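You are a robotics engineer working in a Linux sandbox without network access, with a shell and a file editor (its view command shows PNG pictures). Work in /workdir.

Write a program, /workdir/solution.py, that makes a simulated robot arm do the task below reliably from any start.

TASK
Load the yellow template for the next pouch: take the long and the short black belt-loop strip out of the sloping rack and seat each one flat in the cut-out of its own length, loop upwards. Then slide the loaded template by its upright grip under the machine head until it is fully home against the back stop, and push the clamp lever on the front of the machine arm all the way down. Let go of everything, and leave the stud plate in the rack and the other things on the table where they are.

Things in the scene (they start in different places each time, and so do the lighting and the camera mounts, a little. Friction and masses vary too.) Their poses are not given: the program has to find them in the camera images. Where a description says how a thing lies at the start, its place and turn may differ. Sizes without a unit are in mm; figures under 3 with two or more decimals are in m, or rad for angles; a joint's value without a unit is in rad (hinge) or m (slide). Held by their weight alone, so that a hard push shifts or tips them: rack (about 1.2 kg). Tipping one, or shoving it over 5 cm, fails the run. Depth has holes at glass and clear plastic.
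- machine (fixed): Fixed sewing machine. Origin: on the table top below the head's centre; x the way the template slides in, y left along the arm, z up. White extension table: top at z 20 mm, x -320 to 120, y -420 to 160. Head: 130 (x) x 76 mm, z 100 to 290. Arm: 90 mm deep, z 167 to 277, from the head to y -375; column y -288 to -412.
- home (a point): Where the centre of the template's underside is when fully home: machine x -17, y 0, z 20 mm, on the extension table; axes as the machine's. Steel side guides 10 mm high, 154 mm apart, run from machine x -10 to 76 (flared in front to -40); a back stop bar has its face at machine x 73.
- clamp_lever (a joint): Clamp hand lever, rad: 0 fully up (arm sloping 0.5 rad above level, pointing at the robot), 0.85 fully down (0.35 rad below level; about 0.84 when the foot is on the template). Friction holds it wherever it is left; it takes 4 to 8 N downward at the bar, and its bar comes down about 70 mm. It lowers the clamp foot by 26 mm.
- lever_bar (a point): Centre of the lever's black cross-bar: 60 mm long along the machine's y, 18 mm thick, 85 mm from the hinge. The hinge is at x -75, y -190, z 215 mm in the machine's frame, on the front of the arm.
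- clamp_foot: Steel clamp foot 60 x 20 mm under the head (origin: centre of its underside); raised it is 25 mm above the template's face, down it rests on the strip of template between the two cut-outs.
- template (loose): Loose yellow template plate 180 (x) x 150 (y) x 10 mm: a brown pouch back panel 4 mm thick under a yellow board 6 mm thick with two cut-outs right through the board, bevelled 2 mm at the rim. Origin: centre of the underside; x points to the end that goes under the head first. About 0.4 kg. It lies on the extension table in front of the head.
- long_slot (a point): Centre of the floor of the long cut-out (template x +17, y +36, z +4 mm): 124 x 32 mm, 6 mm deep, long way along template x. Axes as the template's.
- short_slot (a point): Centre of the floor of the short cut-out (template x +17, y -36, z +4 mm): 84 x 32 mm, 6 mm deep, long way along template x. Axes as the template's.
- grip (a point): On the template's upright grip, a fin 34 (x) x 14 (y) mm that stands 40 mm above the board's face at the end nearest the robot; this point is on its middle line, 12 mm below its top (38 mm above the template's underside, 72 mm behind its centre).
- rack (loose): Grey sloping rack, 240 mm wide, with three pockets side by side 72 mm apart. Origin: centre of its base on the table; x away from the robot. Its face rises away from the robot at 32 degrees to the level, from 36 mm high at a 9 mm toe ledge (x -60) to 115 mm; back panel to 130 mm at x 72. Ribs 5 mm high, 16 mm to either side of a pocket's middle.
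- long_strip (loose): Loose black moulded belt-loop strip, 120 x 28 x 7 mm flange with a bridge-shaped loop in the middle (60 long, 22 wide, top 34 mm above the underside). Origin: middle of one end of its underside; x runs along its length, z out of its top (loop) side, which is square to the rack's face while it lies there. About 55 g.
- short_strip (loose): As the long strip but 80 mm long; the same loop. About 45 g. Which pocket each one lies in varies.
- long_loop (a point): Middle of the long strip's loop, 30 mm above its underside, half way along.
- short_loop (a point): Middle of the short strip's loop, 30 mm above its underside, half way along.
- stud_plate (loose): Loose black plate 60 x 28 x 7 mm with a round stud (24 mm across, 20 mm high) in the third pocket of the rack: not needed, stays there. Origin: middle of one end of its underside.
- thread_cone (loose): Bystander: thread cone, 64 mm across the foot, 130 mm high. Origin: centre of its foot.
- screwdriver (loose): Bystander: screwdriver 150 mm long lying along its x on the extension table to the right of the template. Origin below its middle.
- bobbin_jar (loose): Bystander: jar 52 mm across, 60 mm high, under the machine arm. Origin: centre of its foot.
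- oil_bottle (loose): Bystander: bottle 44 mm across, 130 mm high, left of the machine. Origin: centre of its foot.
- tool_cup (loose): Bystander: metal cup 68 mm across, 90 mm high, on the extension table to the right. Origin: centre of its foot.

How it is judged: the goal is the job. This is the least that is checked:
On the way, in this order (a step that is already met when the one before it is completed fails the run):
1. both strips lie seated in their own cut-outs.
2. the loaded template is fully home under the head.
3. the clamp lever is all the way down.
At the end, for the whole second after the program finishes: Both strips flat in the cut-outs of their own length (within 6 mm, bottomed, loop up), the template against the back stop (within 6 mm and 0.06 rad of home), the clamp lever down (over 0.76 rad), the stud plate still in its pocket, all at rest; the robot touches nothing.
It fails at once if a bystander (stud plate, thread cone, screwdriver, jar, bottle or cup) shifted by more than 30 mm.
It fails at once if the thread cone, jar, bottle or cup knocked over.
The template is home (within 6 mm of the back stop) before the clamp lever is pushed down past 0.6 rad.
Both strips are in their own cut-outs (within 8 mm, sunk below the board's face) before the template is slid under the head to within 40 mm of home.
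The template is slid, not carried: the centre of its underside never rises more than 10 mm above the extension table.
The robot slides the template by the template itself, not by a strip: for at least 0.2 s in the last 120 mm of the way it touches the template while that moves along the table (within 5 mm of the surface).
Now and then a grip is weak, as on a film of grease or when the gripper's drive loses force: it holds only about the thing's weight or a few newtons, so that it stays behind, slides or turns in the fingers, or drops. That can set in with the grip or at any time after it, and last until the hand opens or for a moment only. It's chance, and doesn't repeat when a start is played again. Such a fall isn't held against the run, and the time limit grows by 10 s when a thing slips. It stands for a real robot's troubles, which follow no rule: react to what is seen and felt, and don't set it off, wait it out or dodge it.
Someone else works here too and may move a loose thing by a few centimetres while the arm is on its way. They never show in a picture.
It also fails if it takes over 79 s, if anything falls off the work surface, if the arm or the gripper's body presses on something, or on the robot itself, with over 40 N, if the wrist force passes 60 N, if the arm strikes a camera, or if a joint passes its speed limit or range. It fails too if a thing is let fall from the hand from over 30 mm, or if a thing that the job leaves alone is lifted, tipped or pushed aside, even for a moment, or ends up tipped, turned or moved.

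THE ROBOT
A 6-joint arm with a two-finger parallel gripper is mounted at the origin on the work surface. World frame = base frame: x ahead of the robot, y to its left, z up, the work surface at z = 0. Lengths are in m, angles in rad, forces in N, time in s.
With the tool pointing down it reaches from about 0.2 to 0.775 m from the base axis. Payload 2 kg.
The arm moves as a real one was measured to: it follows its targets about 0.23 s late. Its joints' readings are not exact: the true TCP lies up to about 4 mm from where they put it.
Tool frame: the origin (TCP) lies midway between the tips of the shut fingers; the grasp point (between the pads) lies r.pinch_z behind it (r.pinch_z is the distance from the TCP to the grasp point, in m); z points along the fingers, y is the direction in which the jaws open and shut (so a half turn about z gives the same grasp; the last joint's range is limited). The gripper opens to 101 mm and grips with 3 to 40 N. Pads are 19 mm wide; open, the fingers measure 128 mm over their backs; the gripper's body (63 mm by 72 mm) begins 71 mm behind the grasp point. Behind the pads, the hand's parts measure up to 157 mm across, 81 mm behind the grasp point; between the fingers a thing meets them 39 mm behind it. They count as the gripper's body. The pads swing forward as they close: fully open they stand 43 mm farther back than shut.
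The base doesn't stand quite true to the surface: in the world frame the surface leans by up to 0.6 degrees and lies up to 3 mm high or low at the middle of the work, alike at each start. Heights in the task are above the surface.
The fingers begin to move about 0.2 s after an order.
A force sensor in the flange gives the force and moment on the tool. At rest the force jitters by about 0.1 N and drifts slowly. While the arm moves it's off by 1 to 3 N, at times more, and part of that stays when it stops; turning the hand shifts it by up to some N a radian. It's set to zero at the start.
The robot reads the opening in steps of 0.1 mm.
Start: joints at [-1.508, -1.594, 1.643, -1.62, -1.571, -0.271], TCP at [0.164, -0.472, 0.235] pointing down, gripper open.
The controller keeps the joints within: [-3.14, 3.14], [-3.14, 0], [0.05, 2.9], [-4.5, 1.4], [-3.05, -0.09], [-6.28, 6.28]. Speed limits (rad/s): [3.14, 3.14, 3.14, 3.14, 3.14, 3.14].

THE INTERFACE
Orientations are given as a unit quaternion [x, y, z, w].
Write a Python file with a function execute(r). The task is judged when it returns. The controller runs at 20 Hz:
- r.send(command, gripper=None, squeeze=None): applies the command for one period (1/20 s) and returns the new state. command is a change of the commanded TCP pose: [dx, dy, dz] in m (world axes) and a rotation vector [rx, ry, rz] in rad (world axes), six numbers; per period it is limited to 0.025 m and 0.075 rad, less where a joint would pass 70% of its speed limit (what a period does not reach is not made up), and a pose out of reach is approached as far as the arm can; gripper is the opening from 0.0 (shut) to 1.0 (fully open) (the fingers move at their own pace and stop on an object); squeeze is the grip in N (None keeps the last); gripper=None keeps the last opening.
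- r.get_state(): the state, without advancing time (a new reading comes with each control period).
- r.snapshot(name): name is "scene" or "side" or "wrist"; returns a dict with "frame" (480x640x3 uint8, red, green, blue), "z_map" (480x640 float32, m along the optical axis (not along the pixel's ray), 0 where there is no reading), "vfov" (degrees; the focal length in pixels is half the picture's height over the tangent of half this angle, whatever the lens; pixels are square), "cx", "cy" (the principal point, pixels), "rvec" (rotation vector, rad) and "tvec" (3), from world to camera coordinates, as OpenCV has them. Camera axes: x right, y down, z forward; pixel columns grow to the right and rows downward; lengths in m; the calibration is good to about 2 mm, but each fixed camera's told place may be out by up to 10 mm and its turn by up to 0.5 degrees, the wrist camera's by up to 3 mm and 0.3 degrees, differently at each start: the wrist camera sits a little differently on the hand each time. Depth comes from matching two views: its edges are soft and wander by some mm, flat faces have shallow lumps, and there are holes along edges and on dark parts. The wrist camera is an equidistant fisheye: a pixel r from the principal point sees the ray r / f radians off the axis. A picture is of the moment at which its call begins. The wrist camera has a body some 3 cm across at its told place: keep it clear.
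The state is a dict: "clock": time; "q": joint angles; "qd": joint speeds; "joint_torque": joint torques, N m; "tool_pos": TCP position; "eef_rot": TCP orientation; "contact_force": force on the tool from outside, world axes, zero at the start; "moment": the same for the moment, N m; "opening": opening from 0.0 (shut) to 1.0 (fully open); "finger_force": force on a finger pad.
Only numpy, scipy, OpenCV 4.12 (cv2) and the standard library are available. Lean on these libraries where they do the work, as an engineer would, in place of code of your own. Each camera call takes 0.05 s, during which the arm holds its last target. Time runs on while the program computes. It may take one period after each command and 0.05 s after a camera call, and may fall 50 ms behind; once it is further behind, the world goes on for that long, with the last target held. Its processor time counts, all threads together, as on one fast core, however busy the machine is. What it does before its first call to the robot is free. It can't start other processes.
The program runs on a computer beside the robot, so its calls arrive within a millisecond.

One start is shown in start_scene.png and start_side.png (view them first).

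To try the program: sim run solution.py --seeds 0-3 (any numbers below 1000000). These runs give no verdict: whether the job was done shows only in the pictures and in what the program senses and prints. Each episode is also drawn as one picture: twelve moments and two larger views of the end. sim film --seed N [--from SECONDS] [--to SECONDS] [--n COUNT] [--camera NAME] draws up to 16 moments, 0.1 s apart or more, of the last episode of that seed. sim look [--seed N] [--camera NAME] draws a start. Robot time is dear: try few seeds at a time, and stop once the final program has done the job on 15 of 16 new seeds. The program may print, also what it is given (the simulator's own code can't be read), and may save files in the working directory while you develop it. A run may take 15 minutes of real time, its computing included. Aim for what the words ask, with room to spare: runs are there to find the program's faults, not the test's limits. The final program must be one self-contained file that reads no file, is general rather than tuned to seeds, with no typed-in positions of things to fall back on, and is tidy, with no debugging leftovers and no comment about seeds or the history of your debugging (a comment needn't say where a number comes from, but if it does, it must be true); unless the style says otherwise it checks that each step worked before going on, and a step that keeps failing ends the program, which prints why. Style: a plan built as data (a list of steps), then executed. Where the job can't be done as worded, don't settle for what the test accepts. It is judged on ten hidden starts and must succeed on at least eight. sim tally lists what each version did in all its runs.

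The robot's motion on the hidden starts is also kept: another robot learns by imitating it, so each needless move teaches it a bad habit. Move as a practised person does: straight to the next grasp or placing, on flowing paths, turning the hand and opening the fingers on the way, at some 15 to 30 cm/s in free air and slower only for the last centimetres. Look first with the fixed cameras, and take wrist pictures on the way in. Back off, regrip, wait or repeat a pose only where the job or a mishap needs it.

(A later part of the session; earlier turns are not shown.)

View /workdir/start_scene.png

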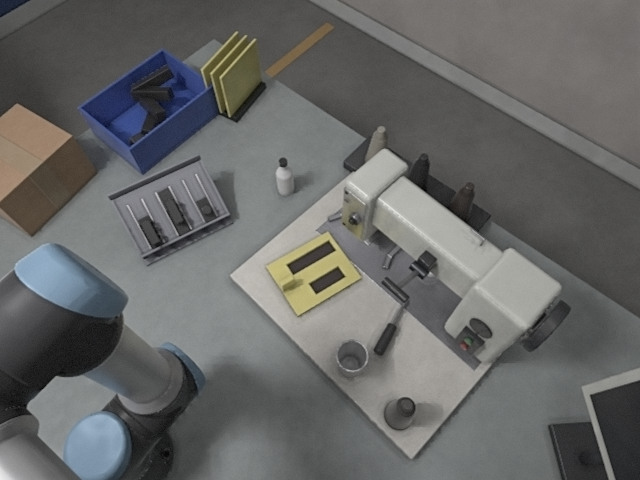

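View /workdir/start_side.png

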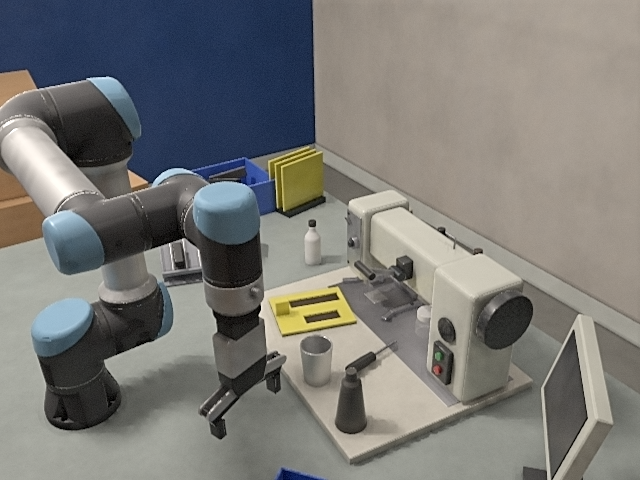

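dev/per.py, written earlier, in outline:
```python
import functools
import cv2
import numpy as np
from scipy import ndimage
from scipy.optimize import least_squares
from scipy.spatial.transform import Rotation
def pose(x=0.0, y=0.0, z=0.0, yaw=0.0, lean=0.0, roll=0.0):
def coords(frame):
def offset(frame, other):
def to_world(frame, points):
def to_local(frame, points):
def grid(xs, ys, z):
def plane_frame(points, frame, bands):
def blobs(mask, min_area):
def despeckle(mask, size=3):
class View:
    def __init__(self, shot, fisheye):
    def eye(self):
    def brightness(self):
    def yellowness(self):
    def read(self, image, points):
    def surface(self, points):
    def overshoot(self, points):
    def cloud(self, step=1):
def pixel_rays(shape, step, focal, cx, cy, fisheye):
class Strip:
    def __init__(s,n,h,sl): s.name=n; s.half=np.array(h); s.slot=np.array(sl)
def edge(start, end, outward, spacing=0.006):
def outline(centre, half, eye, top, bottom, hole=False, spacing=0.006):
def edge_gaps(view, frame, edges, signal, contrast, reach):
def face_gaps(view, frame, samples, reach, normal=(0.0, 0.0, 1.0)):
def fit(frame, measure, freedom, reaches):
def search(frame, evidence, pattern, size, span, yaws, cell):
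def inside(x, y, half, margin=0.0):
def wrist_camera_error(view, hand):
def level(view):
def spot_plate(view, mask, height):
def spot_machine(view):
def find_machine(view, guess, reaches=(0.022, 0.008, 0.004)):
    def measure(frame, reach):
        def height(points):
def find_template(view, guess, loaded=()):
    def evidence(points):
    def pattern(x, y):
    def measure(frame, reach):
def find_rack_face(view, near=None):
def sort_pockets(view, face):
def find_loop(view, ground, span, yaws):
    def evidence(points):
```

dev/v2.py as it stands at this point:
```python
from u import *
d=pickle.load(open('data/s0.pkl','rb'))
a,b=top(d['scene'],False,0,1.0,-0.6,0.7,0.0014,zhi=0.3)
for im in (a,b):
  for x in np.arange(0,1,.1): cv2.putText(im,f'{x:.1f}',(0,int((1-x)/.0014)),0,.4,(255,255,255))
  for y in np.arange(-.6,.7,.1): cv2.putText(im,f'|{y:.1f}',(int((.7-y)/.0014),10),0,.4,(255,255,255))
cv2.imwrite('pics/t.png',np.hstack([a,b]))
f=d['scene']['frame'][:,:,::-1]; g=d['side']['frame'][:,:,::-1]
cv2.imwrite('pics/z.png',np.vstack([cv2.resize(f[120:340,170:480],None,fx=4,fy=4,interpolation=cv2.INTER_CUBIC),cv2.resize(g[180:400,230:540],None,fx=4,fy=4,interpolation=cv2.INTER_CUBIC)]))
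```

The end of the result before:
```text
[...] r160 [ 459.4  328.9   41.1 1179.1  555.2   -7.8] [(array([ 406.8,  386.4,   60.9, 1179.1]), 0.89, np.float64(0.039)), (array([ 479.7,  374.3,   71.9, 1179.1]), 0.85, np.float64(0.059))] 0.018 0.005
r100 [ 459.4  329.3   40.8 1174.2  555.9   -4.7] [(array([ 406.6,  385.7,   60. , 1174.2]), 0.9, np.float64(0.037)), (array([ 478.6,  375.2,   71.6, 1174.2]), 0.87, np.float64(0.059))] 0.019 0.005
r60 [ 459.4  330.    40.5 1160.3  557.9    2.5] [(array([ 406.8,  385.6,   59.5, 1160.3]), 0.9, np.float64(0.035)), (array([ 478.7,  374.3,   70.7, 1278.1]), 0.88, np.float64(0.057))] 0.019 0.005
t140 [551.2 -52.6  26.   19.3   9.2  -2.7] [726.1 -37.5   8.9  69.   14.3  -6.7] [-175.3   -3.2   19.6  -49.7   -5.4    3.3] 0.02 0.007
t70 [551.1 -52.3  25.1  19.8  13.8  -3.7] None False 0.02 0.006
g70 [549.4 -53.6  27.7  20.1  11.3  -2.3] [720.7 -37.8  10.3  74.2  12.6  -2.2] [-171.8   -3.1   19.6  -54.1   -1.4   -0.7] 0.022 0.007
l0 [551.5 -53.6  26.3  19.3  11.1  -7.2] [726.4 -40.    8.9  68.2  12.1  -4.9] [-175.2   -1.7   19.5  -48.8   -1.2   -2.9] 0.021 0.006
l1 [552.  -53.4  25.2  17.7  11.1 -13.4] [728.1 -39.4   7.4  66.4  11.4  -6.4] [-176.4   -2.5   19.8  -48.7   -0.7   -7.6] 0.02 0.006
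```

```bash
cd /workdir; cat > dev/p3.py <<'E'

# ---------------------------------------------------------------- the arm

class Arm:
    """Moves the hand along smooth curves.

    The hand's frame is the tool's turned half round about y: z runs back along the fingers and the
    wrist camera sits at -x, so a hand at pose(..., yaw=0, lean=0) points down with the camera behind it.
    """

    def __init__(self, robot):
        self.robot = robot
        self.state = robot.get_state()
        self.opening, self.squeeze = None, None
        self.command = self.hand
        self.halt()

    @property
    def hand(self):
        frame = pose(*self.state["tool_pos"])
        frame[:3, :3] = Rotation.from_quat(self.state["eef_rot"]).as_matrix() @ np.diag([-1, 1, -1])
        return frame

    @property
    def gap(self):
        return self.state["opening"] * FULL_OPENING

    @property
    def force(self):
        return np.asarray(self.state["contact_force"])

    def set_fingers(self, gap, squeeze=None):
        self.opening, self.squeeze = gap / FULL_OPENING, squeeze

    def halt(self, at=None):
        """Abandon the move under way and aim at the last command, or at the given frame."""
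        self.trail = collections.deque([coords(self.command if at is None else at)] * SMOOTHING, SMOOTHING)
        self.speed = 0.0

    def tick(self, lead=None):
        """One control period. The command is the mean of the last few lead points."""
        self.trail.append(self.trail[-1] if lead is None else lead)
        target = pose(*np.mean(self.trail, axis=0))
        shift = target[:3, 3] - self.command[:3, 3]
        turn = Rotation.from_matrix(target[:3, :3] @ self.command[:3, :3].T).as_rotvec()
        self.state = self.robot.send(np.r_[shift, turn], gripper=self.opening, squeeze=self.squeeze)
        self.command = target

    def sweep(self, route, speed, arrive=0.0, stop=None):
        """Follow the Bezier curve through the control frames route(), which may change on the way.

        Returns True as soon as stop() does, and False at the curve's end, passed at speed `arrive`.
        """
        start, progress = self.trail[-1], 0.0
        while progress < 1:
            curve = BPoly(np.array([start] + [coords(frame) for frame in route()])[:, None], [0, 1])
            ahead = np.linspace(progress, 1, 60)
            steps = np.diff(curve(ahead), axis=0)
            lengths = np.maximum(np.linalg.norm(steps[:, :3], axis=1), TURN_RADIUS * np.linalg.norm(steps[:, 3:], axis=1))
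            distance = np.r_[0, np.cumsum(lengths)]
            self.speed = min(speed, self.speed + ACCELERATION * PERIOD,
                             np.sqrt(arrive ** 2 + 2 * BRAKING * distance[-1]))
            travel = self.speed * PERIOD
            progress = 1.0 if travel >= distance[-1] else np.interp(travel, distance, ahead)
            self.tick(curve(progress))
            if stop and stop():
                return True
        self.speed = min(self.speed, arrive)
        return False

    def move(self, goal, speed, arrive=0.0, stop=None):
        return self.sweep(lambda: [goal], speed, arrive, stop)

    def wait(self, seconds, stop=None):
        """Let the move under way run out. Returns True as soon as stop() does."""
        self.speed = 0.0
        for _ in range(round(seconds / PERIOD)):
            self.tick()
            if stop and stop():
                return True
        return False
E
cat >> dev/p0.py <<'E'
import collections
from scipy.interpolate import BPoly
FULL_OPENING=.101; SMOOTHING=4; TURN_RADIUS=.25; ACCELERATION=.8; BRAKING=.45; PERIOD=.05
E
cat dev/p1.py dev/p0.py dev/p2.py dev/p3.py > dev/per.py
cat > dev/rec.py <<'E'
import pickle,os,time
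class Rec:
    def __init__(s,r): s.r=r; s.pinch_z=r.pinch_z; s.states=[]; s.shots=[]; s.tag=''; s.hook=None
    def send(s,c,gripper=None,squeeze=None):
        if s.hook: c,gripper,squeeze=s.hook(s,c,gripper,squeeze)
        st=s.r.send(c,gripper=gripper,squeeze=squeeze); s.states.append(dict(st,cmd=c,g=gripper,tag=s.tag)); return st
    def get_state(s): return s.r.get_state()
    def snapshot(s,n):
        st=s.r.get_state(); x=s.r.snapshot(n); s.shots.append(dict(x,name=n,state=st,tag=s.tag)); return x
    def save(s,pre):
        f=f'/workdir/data/{pre}_{int(abs(s.shots[0]["tvec"].sum())*1e6)%10000}.pkl'; pickle.dump(dict(states=s.states,shots=s.shots),open(f,'wb')); print('saved',f)
E
cat > dev/ex2.py <<'E'
import sys; sys.path.insert(0,'/workdir/dev')
from per import *
from rec import Rec
def execute(r):
    r=Rec(r)
    try: run(r)
    finally: r.save('x')
def run(r):
    a=Arm(r); v=View(r.snapshot('scene'),False); level(v); M=find_machine(v,spot_machine(v)); _,g=spot_plate(v,v.yellowness>.16*v.brightness,.03); T=find_template(v,g@pose(z=.02)); F=find_rack_face(v); S=sort_pockets(v,F)
    err=wrist_camera_error(View(r.snapshot('wrist'),True),a.hand); print(err)
    def look():
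        v=View(r.snapshot('wrist'),True); v.frame[:3,3]+=a.hand[:3,:3]@err; return v
    G=pose(z=.014,lean=.2); up=lambda X,h:X@pose(z=h); done=[]
    for s in STRIPS:
        a.set_fingers(.045); r.tag='topick'
        a.sweep(lambda:[pose(z=.1)@a0,up(S[s],.12)@G,up(S[s],.07)@G],.28) if (a0:=a.command) is not None else 0
        a.wait(.3); v=look(); F=find_rack_face(v,F); P,sc=find_loop(v,F@pose(s.half[0]),(.01,.11),[0]); print(sc,offset(S[s],P).round(3))
        r.tag='pick'; a.move(P@G,.1); a.wait(.15); a.set_fingers(0,15); a.wait(.9); print('gap',a.gap); look()
        r.tag='carry'; slot=lambda:T@pose(*s.slot,.004); n=[0]
        def w():
            n[0]+=1
            if n[0]%9==0: look()
        a.sweep(lambda:[up(P,.12)@G,up(slot(),.14)@G,up(slot(),.04)@G],.28,stop=w); a.wait(.4); T=find_template(look(),T,done)
        r.tag='place'; a.move(up(slot(),.012)@G,.1); a.wait(.4); look()
        a.move(up(slot(),-.0015)@G,.02); a.wait(.6); look()
        r.tag='open'; a.set_fingers(.04); a.wait(.6); look(); done.append(s)
        a.move(up(slot(),.05)@G,.2); a.wait(.4); look()
E
sim run dev/ex2.py --seeds 0-1
```

```text
seed 0: ran (23.85 s, 0.1 s of it while the program computed)
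  peaks (forces smoothed over 0.04 s; joint_speed as a share of its limit): {'wrist_N': 42.09, 'joint_speed': 0.35}
  printed:
    [-0.00145019 -0.00253258 -0.00019967]
    0.8482697606086731 [ 0.007 -0.004 -0.001 -0.006  0.011 -0.012]
    gap 0.021963492063492063
    0.8651286959648132 [ 0.011 -0.003 -0.002 -0.034  0.015 -0.017]
    gap 0.02141440476190476
    saved /workdir/data/x_1135.pkl
seed 1: ran (24.67 s, 0.07 s of it while the program computed)
  peaks (forces smoothed over 0.04 s; joint_speed as a share of its limit): {'wrist_N': 42.07, 'joint_speed': 0.43}
  printed:
    [-9.61050595e-04  5.13985823e-04  3.62785424e-05]
    0.9068322777748108 [ 0.004  0.016  0.002 -0.09   0.007 -0.035]
    gap 0.02141440476190476
    0.8944100141525269 [-0.     0.014  0.005 -0.08   0.01  -0.033]
    gap 0.02141440476190476
    saved /workdir/data/x_2485.pkl
seed 0 drawn, picture: /workdir/pics/film_12_0.png
seed 1 drawn, picture: /workdir/pics/film_12_1.png
2 run
```

```bash
cd /workdir; cat > dev/show.py <<'E'
from per import *
import pickle,sys
np.set_printoptions(linewidth=200,suppress=True)
d=pickle.load(open(sys.argv[1],'rb')); tags=sys.argv[2].split(',')
for s in d['states']:
    if s['tag'] in tags: print(s['tag'],round(s['clock'],2),(s['tool_pos']*1000).round(1),(s['cmd'][:3]*1000).round(1),s['contact_force'].round(1),round(s['opening']*101,1),round(s['finger_force'],1))
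E
cat > dev/sheet.py <<'E'
import pickle,sys,cv2,numpy as np
d=pickle.load(open(sys.argv[1],'rb')); tags=sys.argv[2].split(','); ims=[]
for i,s in enumerate(d['shots']):
    if s['tag'] in tags and s['name']=='wrist':
        im=s['frame'][60:380,200:520,::-1].copy(); cv2.putText(im,f"{i} {s['tag']} {s['state']['clock']:.1f}",(2,14),0,.5,(0,0,255)); 
        z=s['z_map'][60:380,200:520]; c=cv2.applyColorMap(np.clip((z-.14)/.14*255,0,255).astype(np.uint8),cv2.COLORMAP_TURBO); c[z==0]=0
        ims.append(np.vstack([im,c]) if len(sys.argv)>3 else im)
while len(ims)%6: ims.append(ims[0]*0)
cv2.imwrite('pics/z.png',np.vstack([np.hstack(ims[i:i+6]) for i in range(0,len(ims),6)]))
E
python3 dev/show.py data/x_1135.pkl pick,place,open | head -110; python3 dev/sheet.py data/x_1135.pkl pick,carry,place,open d
```

View /workdir/pics/z.png

```text
pick 4.0 [632.4 196.7 129.7] [ 0.2  0.2 -0.4] [ 2.3 -3.   2.9] 45.0 0.0
pick 4.05 [632.8 197.2 129.3] [ 0.6  0.7 -1.2] [ 3.  -3.5  3.1] 45.0 0.0
pick 4.1 [633.1 197.7 128.9] [ 1.1  1.3 -2.2] [ 2.9 -3.8  3.3] 45.0 0.0
pick 4.15 [633.5 198.1 128.4] [ 1.6  1.8 -3.2] [ 2.8 -3.7  3.4] 45.0 0.0
pick 4.2 [634.1 198.8 127.4] [ 1.9  2.2 -3.8] [ 3.2 -3.9  4. ] 45.0 0.0
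pick 4.25 [634.9 199.8 125.9] [ 2.   2.3 -4. ] [ 3.2 -4.3  4.1] 45.0 0.0
pick 4.3 [636.  201.  123.8] [ 2.   2.3 -4. ] [ 3.2 -4.   3.8] 45.0 0.0
pick 4.35 [637.4 202.6 121.1] [ 2.   2.3 -4. ] [ 2.9 -4.4  2.7] 45.0 0.0
pick 4.4 [638.9 204.4 118. ] [ 2.   2.3 -4. ] [ 2.  -3.3  3.5] 45.0 0.0
pick 4.45 [640.6 206.3 114.6] [ 2.   2.3 -4. ] [ 3.5 -3.1  2.7] 45.0 0.0
pick 4.5 [642.3 208.4 111. ] [ 2.   2.3 -4. ] [ 3.2 -3.6  3. ] 45.0 0.0
pick 4.55 [644.2 210.5 107.3] [ 2.   2.3 -4. ] [ 3.8 -2.6  2.7] 45.0 0.0
pick 4.6 [646.  212.7 103.5] [ 2.   2.3 -4. ] [ 3.6 -3.1  3.3] 45.0 0.0
pick 4.65 [647.9 214.9  99.6] [ 1.9  2.3 -3.9] [ 3.6 -3.7  2.9] 45.0 0.0
pick 4.7 [649.8 217.2  95.7] [ 1.8  2.1 -3.6] [ 2.6 -4.4  3.8] 45.0 0.0
pick 4.75 [651.7 219.5  91.7] [ 1.5  1.7 -3. ] [ 2.6 -4.8  4. ] 45.0 0.0
pick 4.8 [653.6 221.7  87.9] [ 1.   1.1 -2. ] [ 2.7 -3.9  2.6] 45.0 0.0
pick 4.85 [655.3 223.7  84.3] [ 0.5  0.6 -1. ] [ 3.3 -4.4  2.7] 45.0 0.0
pick 4.9 [656.8 225.6  81.1] [ 0.2  0.2 -0.4] [ 3.6 -3.9  3.3] 45.0 0.0
pick 4.95 [658.  227.1  78.4] [0. 0. 0.] [ 3.5 -3.2  2.9] 45.0 0.0
pick 5.0 [659.  228.3  76.4] [0. 0. 0.] [ 3.4 -3.9  3.2] 45.0 0.0
pick 5.05 [659.7 229.1  75. ] [0. 0. 0.] [ 3.  -3.8  3.2] 45.0 0.0
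pick 5.1 [660.1 229.7  74. ] [0. 0. 0.] [ 2.6 -3.6  2.7] 45.0 0.0
pick 5.15 [660.5 230.1  73.3] [0. 0. 0.] [ 2.3 -3.8  2.6] 39.9 0.0
pick 5.2 [660.7 230.4  72.9] [0. 0. 0.] [ 2.8 -4.   2.9] 33.6 0.0
pick 5.25 [660.8 230.6  72.6] [0. 0. 0.] [ 2.8 -4.4  3.4] 27.3 0.0
pick 5.3 [661.  230.7  72.4] [0. 0. 0.] [ 1.2 -5.6  9.2] 21.4 14.6
pick 5.35 [661.1 230.8  72.5] [0. 0. 0.] [ 1.2 -4.8  7.2] 21.4 15.0
pick 5.4 [661.2 230.8  72.5] [0. 0. 0.] [ 0.5 -5.   6.7] 21.4 15.0
pick 5.45 [661.2 230.9  72.5] [0. 0. 0.] [ 0.5 -5.3  7.4] 21.4 15.1
pick 5.5 [661.2 230.9  72.4] [0. 0. 0.] [ 2.7 -3.4  4.2] 21.6 13.3
pick 5.55 [661.2 230.9  72.2] [0. 0. 0.] [ 3.2 -3.7  3.9] 22.0 2.4
pick 5.6 [661.1 230.9  72.1] [0. 0. 0.] [ 2.9 -4.1  3.2] 22.0 1.1
pick 5.65 [661.1 230.9  72.1] [0. 0. 0.] [ 2.8 -3.6  3.5] 22.0 0.9
pick 5.7 [661.1 230.9  72.1] [0. 0. 0.] [ 2.8 -3.6  3.3] 22.0 0.9
pick 5.75 [661.2 230.9  72.1] [0. 0. 0.] [ 3.1 -3.8  3.2] 22.0 0.9
pick 5.8 [661.2 230.9  72.1] [0. 0. 0.] [ 3.  -3.7  3.2] 22.0 0.9
place 8.35 [578.8 -88.3  78.3] [ 0.2  0.  -0.4] [ 3.2 -7.6  1.3] 21.0 21.9
place 8.4 [578.8 -88.3  78.1] [ 0.7  0.  -1.3] [ 3.4 -7.5  1. ] 21.0 21.9
place 8.45 [579.  -88.3  77.9] [ 1.3  0.  -2.4] [ 3.2 -7.1  1.4] 21.0 21.9
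place 8.5 [579.2 -88.4  77.4] [ 1.9  0.1 -3.5] [ 3.6 -7.   1. ] 21.0 21.9
place 8.55 [579.8 -88.3  76.4] [ 2.2  0.1 -4.1] [ 3.3 -7.3  0.8] 21.0 22.0
place 8.6 [580.7 -88.3  74.8] [ 2.2  0.1 -4. ] [ 3.5 -7.7  0.7] 21.0 22.0
place 8.65 [582.  -88.3  72.4] [ 1.8  0.1 -3.4] [ 3.3 -8.8  0.2] 21.0 22.0
place 8.7 [583.5 -88.2  69.6] [ 1.2  0.  -2.3] [ 3.3 -8.   1.1] 21.0 22.0
place 8.75 [585.1 -88.2  66.6] [ 0.6  0.  -1.2] [ 4.3 -7.   0.8] 21.0 22.0
place 8.8 [586.5 -88.2  63.7] [ 0.2  0.  -0.4] [ 4.  -7.1  0.2] 21.0 22.0
place 8.85 [587.8 -88.1  61.1] [0. 0. 0.] [ 2.9 -6.9 -0.2] 21.0 22.0
place 8.9 [588.8 -88.1  59.2] [0. 0. 0.] [ 3.4 -7.7  0.1] 21.0 22.0
place 8.95 [589.6 -88.   57.7] [0. 0. 0.] [ 2.3 -7.8  0.3] 21.0 22.0
place 9.0 [590.1 -88.   56.7] [0. 0. 0.] [ 3.2 -7.8  0.9] 21.0 22.0
place 9.05 [590.5 -88.   56. ] [0. 0. 0.] [ 2.9 -7.9  0.6] 21.0 22.0
place 9.15 [590.9 -88.   55.3] [ 0.  -0.  -0.2] [ 3.4 -7.5  0.7] 21.0 22.0
place 9.2 [591.  -88.   55.1] [ 0.  -0.  -0.5] [ 3.3 -7.6  0.6] 21.0 22.0
place 9.25 [591.1 -88.   54.9] [ 0.  -0.  -0.7] [ 3.2 -7.4  1. ] 21.0 22.0
place 9.3 [591.2 -88.   54.6] [ 0. -0. -1.] [ 3.3 -7.6  0.8] 21.0 22.0
place 9.35 [591.2 -88.   54.2] [ 0. -0. -1.] [ 3.7 -7.4  0.8] 21.0 22.0
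place 9.4 [591.3 -88.   53.7] [ 0. -0. -1.] [ 3.3 -7.4  1. ] 21.0 22.0
place 9.45 [591.3 -88.   53. ] [ 0. -0. -1.] [ 3.4 -7.3  0.9] 21.0 22.0
place 9.5 [591.3 -88.   52.3] [ 0. -0. -1.] [ 3.2 -7.3  0.6] 21.0 22.0
place 9.55 [591.3 -88.   51.4] [ 0. -0. -1.] [ 2.2 -7.3  2.2] 21.0 22.2
place 9.6 [591.4 -88.   50.6] [ 0. -0. -1.] [ 2.3 -7.6  4.6] 21.0 22.3
place 9.65 [591.4 -88.1  49.7] [ 0. -0. -1.] [ 2.2 -8.   3.8] 21.0 22.3
place 9.7 [591.5 -88.1  48.8] [ 0. -0. -1.] [ 1.8 -7.3  4.9] 21.0 22.4
place 9.75 [591.5 -88.1  47.9] [ 0. -0. -1.] [ 3.5 -8.   0.7] 21.0 22.0
place 9.8 [591.4 -88.   46.7] [ 0.  -0.  -0.9] [ 3.4 -7.2  0.9] 21.0 22.0
place 9.85 [591.7 -88.1  46.1] [ 0.  -0.  -0.6] [-0.9 -6.1 17.1] 21.1 22.4
place 9.9 [592.2 -88.3  46. ] [ 0.  -0.  -0.4] [-3.8 -5.  24.3] 21.1 21.0
place 9.95 [592.7 -88.4  45.8] [ 0.  -0.  -0.1] [-5.  -4.6 31.3] 21.3 20.3
place 10.0 [593.1 -88.5  45.7] [0. 0. 0.] [-6.1 -4.2 36.2] 21.3 19.6
place 10.05 [593.3 -88.6  45.5] [0. 0. 0.] [-7.2 -3.6 38.3] 21.4 19.0
place 10.1 [593.5 -88.6  45.3] [0. 0. 0.] [-6.6 -3.8 37.8] 21.4 18.5
place 10.15 [593.6 -88.6  45.2] [0. 0. 0.] [-7.1 -3.4 40.4] 21.4 18.6
place 10.2 [593.7 -88.6  45.1] [0. 0. 0.] [-8.3 -3.4 41.5] 21.4 18.8
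place 10.25 [593.7 -88.6  44.9] [0. 0. 0.] [-6.5 -3.7 39.9] 21.4 18.6
place 10.3 [593.7 -88.6  44.9] [0. 0. 0.] [-7.6 -3.6 41.3] 21.4 18.7
place 10.35 [593.7 -88.6  44.9] [0. 0. 0.] [-8.  -3.5 41.5] 21.4 18.8
place 10.4 [593.7 -88.6  44.9] [0. 0. 0.] [-5.8 -3.7 39.2] 21.4 18.5
open 10.5 [593.7 -88.6  44.8] [0. 0. 0.] [-7.4 -3.2 41.2] 21.4 18.7
open 10.55 [593.7 -88.6  44.8] [0. 0. 0.] [-5.  -3.8 39. ] 21.4 18.5
open 10.6 [593.7 -88.6  44.8] [0. 0. 0.] [-5.8 -3.5 39.8] 21.4 18.5
open 10.65 [593.7 -88.6  44.8] [0. 0. 0.] [-6.1 -3.5 39.7] 21.4 18.5
open 10.7 [592.3 -88.3  42.9] [0. 0. 0.] [ 4.1 -7.4  1.4] 26.5 0.0
open 10.75 [591.6 -88.1  41.7] [0. 0. 0.] [ 3.  -7.4  1.4] 32.8 0.0
open 10.8 [591.5 -88.   41.4] [0. 0. 0.] [ 3.2 -7.3  1.3] 39.0 0.0
open 10.85 [591.5 -88.   41.4] [0. 0. 0.] [ 3.4 -7.2  1.2] 39.9 0.0
open 10.9 [591.5 -88.   41.3] [0. 0. 0.] [ 3.6 -7.   1.6] 39.9 0.0
open 10.95 [591.5 -88.   41.3] [0. 0. 0.] [ 3.5 -7.1  1.4] 39.9 0.0
open 11.0 [591.5 -88.   41.3] [0. 0. 0.] [ 3.8 -7.1  1.1] 39.9 0.0
open 11.05 [591.5 -88.   41.3] [0. 0. 0.] [ 3.5 -7.1  1.4] 39.9 0.0
open 11.15 [591.5 -88.   41.3] [-0.   0.   0.5] [ 3.5 -7.1  1.1] 39.9 0.0
open 11.2 [591.5 -88.   41.3] [-0.   0.   1.5] [ 3.5 -7.1  1.3] 39.9 0.0
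open 11.25 [591.4 -88.   41.5] [-0.  0.  3.] [ 3.5 -7.2  1.1] 39.9 0.0
open 11.3 [591.4 -88.   42. ] [-0.1  0.   5. ] [ 3.2 -7.5  1.1] 39.9 0.0
open 11.35 [591.3 -88.   43.2] [-0.1  0.   6.6] [ 3.  -7.3  0.5] 39.9 0.0
open 11.4 [591.3 -88.   45.3] [-0.1  0.   7.4] [ 3.5 -7.7  0. ] 39.9 0.0
open 11.45 [591.3 -88.   48.7] [-0.1  0.   7.4] [ 3.5 -7.8 -1.1] 39.9 0.0
open 11.5 [591.3 -88.   53.2] [-0.1  0.   6.6] [ 3.4 -7.5 -1.8] 39.9 0.0
open 11.55 [591.3 -88.   58.5] [-0.1  0.   5.3] [ 3.4 -7.2  0.1] 39.9 0.0
open 11.6 [591.3 -88.   64.3] [-0.  0.  4.] [ 2.9 -7.3  0.7] 39.9 0.0
open 11.65 [591.3 -88.   70.1] [-0.   0.   2.5] [ 4.1 -7.4  1.9] 39.9 0.0
open 11.7 [591.3 -88.   75.4] [-0.   0.   1.3] [ 3.2 -8.1  1.2] 39.9 0.0
open 11.75 [591.3 -88.   80.1] [-0.   0.   0.4] [ 3.9 -8.6  1.2] 39.9 0.0
open 11.8 [591.2 -88.   83.9] [0. 0. 0.] [ 3.6 -7.2  1.3] 39.9 0.0
open 11.85 [591.2 -88.   86.7] [0. 0. 0.] [ 3.2 -7.9  1.4] 39.9 0.0
open 11.9 [591.1 -87.9  88.7] [0. 0. 0.] [ 4.2 -7.6  0.7] 39.9 0.0
open 11.95 [591.  -87.9  90.1] [0. 0. 0.] [ 4.6 -7.6  0.3] 39.9 0.0
open 12.0 [591.  -87.9  91. ] [0. 0. 0.] [ 3.8 -7.6  0.4] 39.9 0.0
pick 14.35 [525.9 294.  139.5] [ 0.2  0.2 -0.4] [ 3.2 -3.7  3.2] 45.0 0.0
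pick 14.4 [525.9 294.6 139.1] [ 0.6  0.7 -1.1] [ 3.5 -4.2  3. ] 45.0 0.0
```

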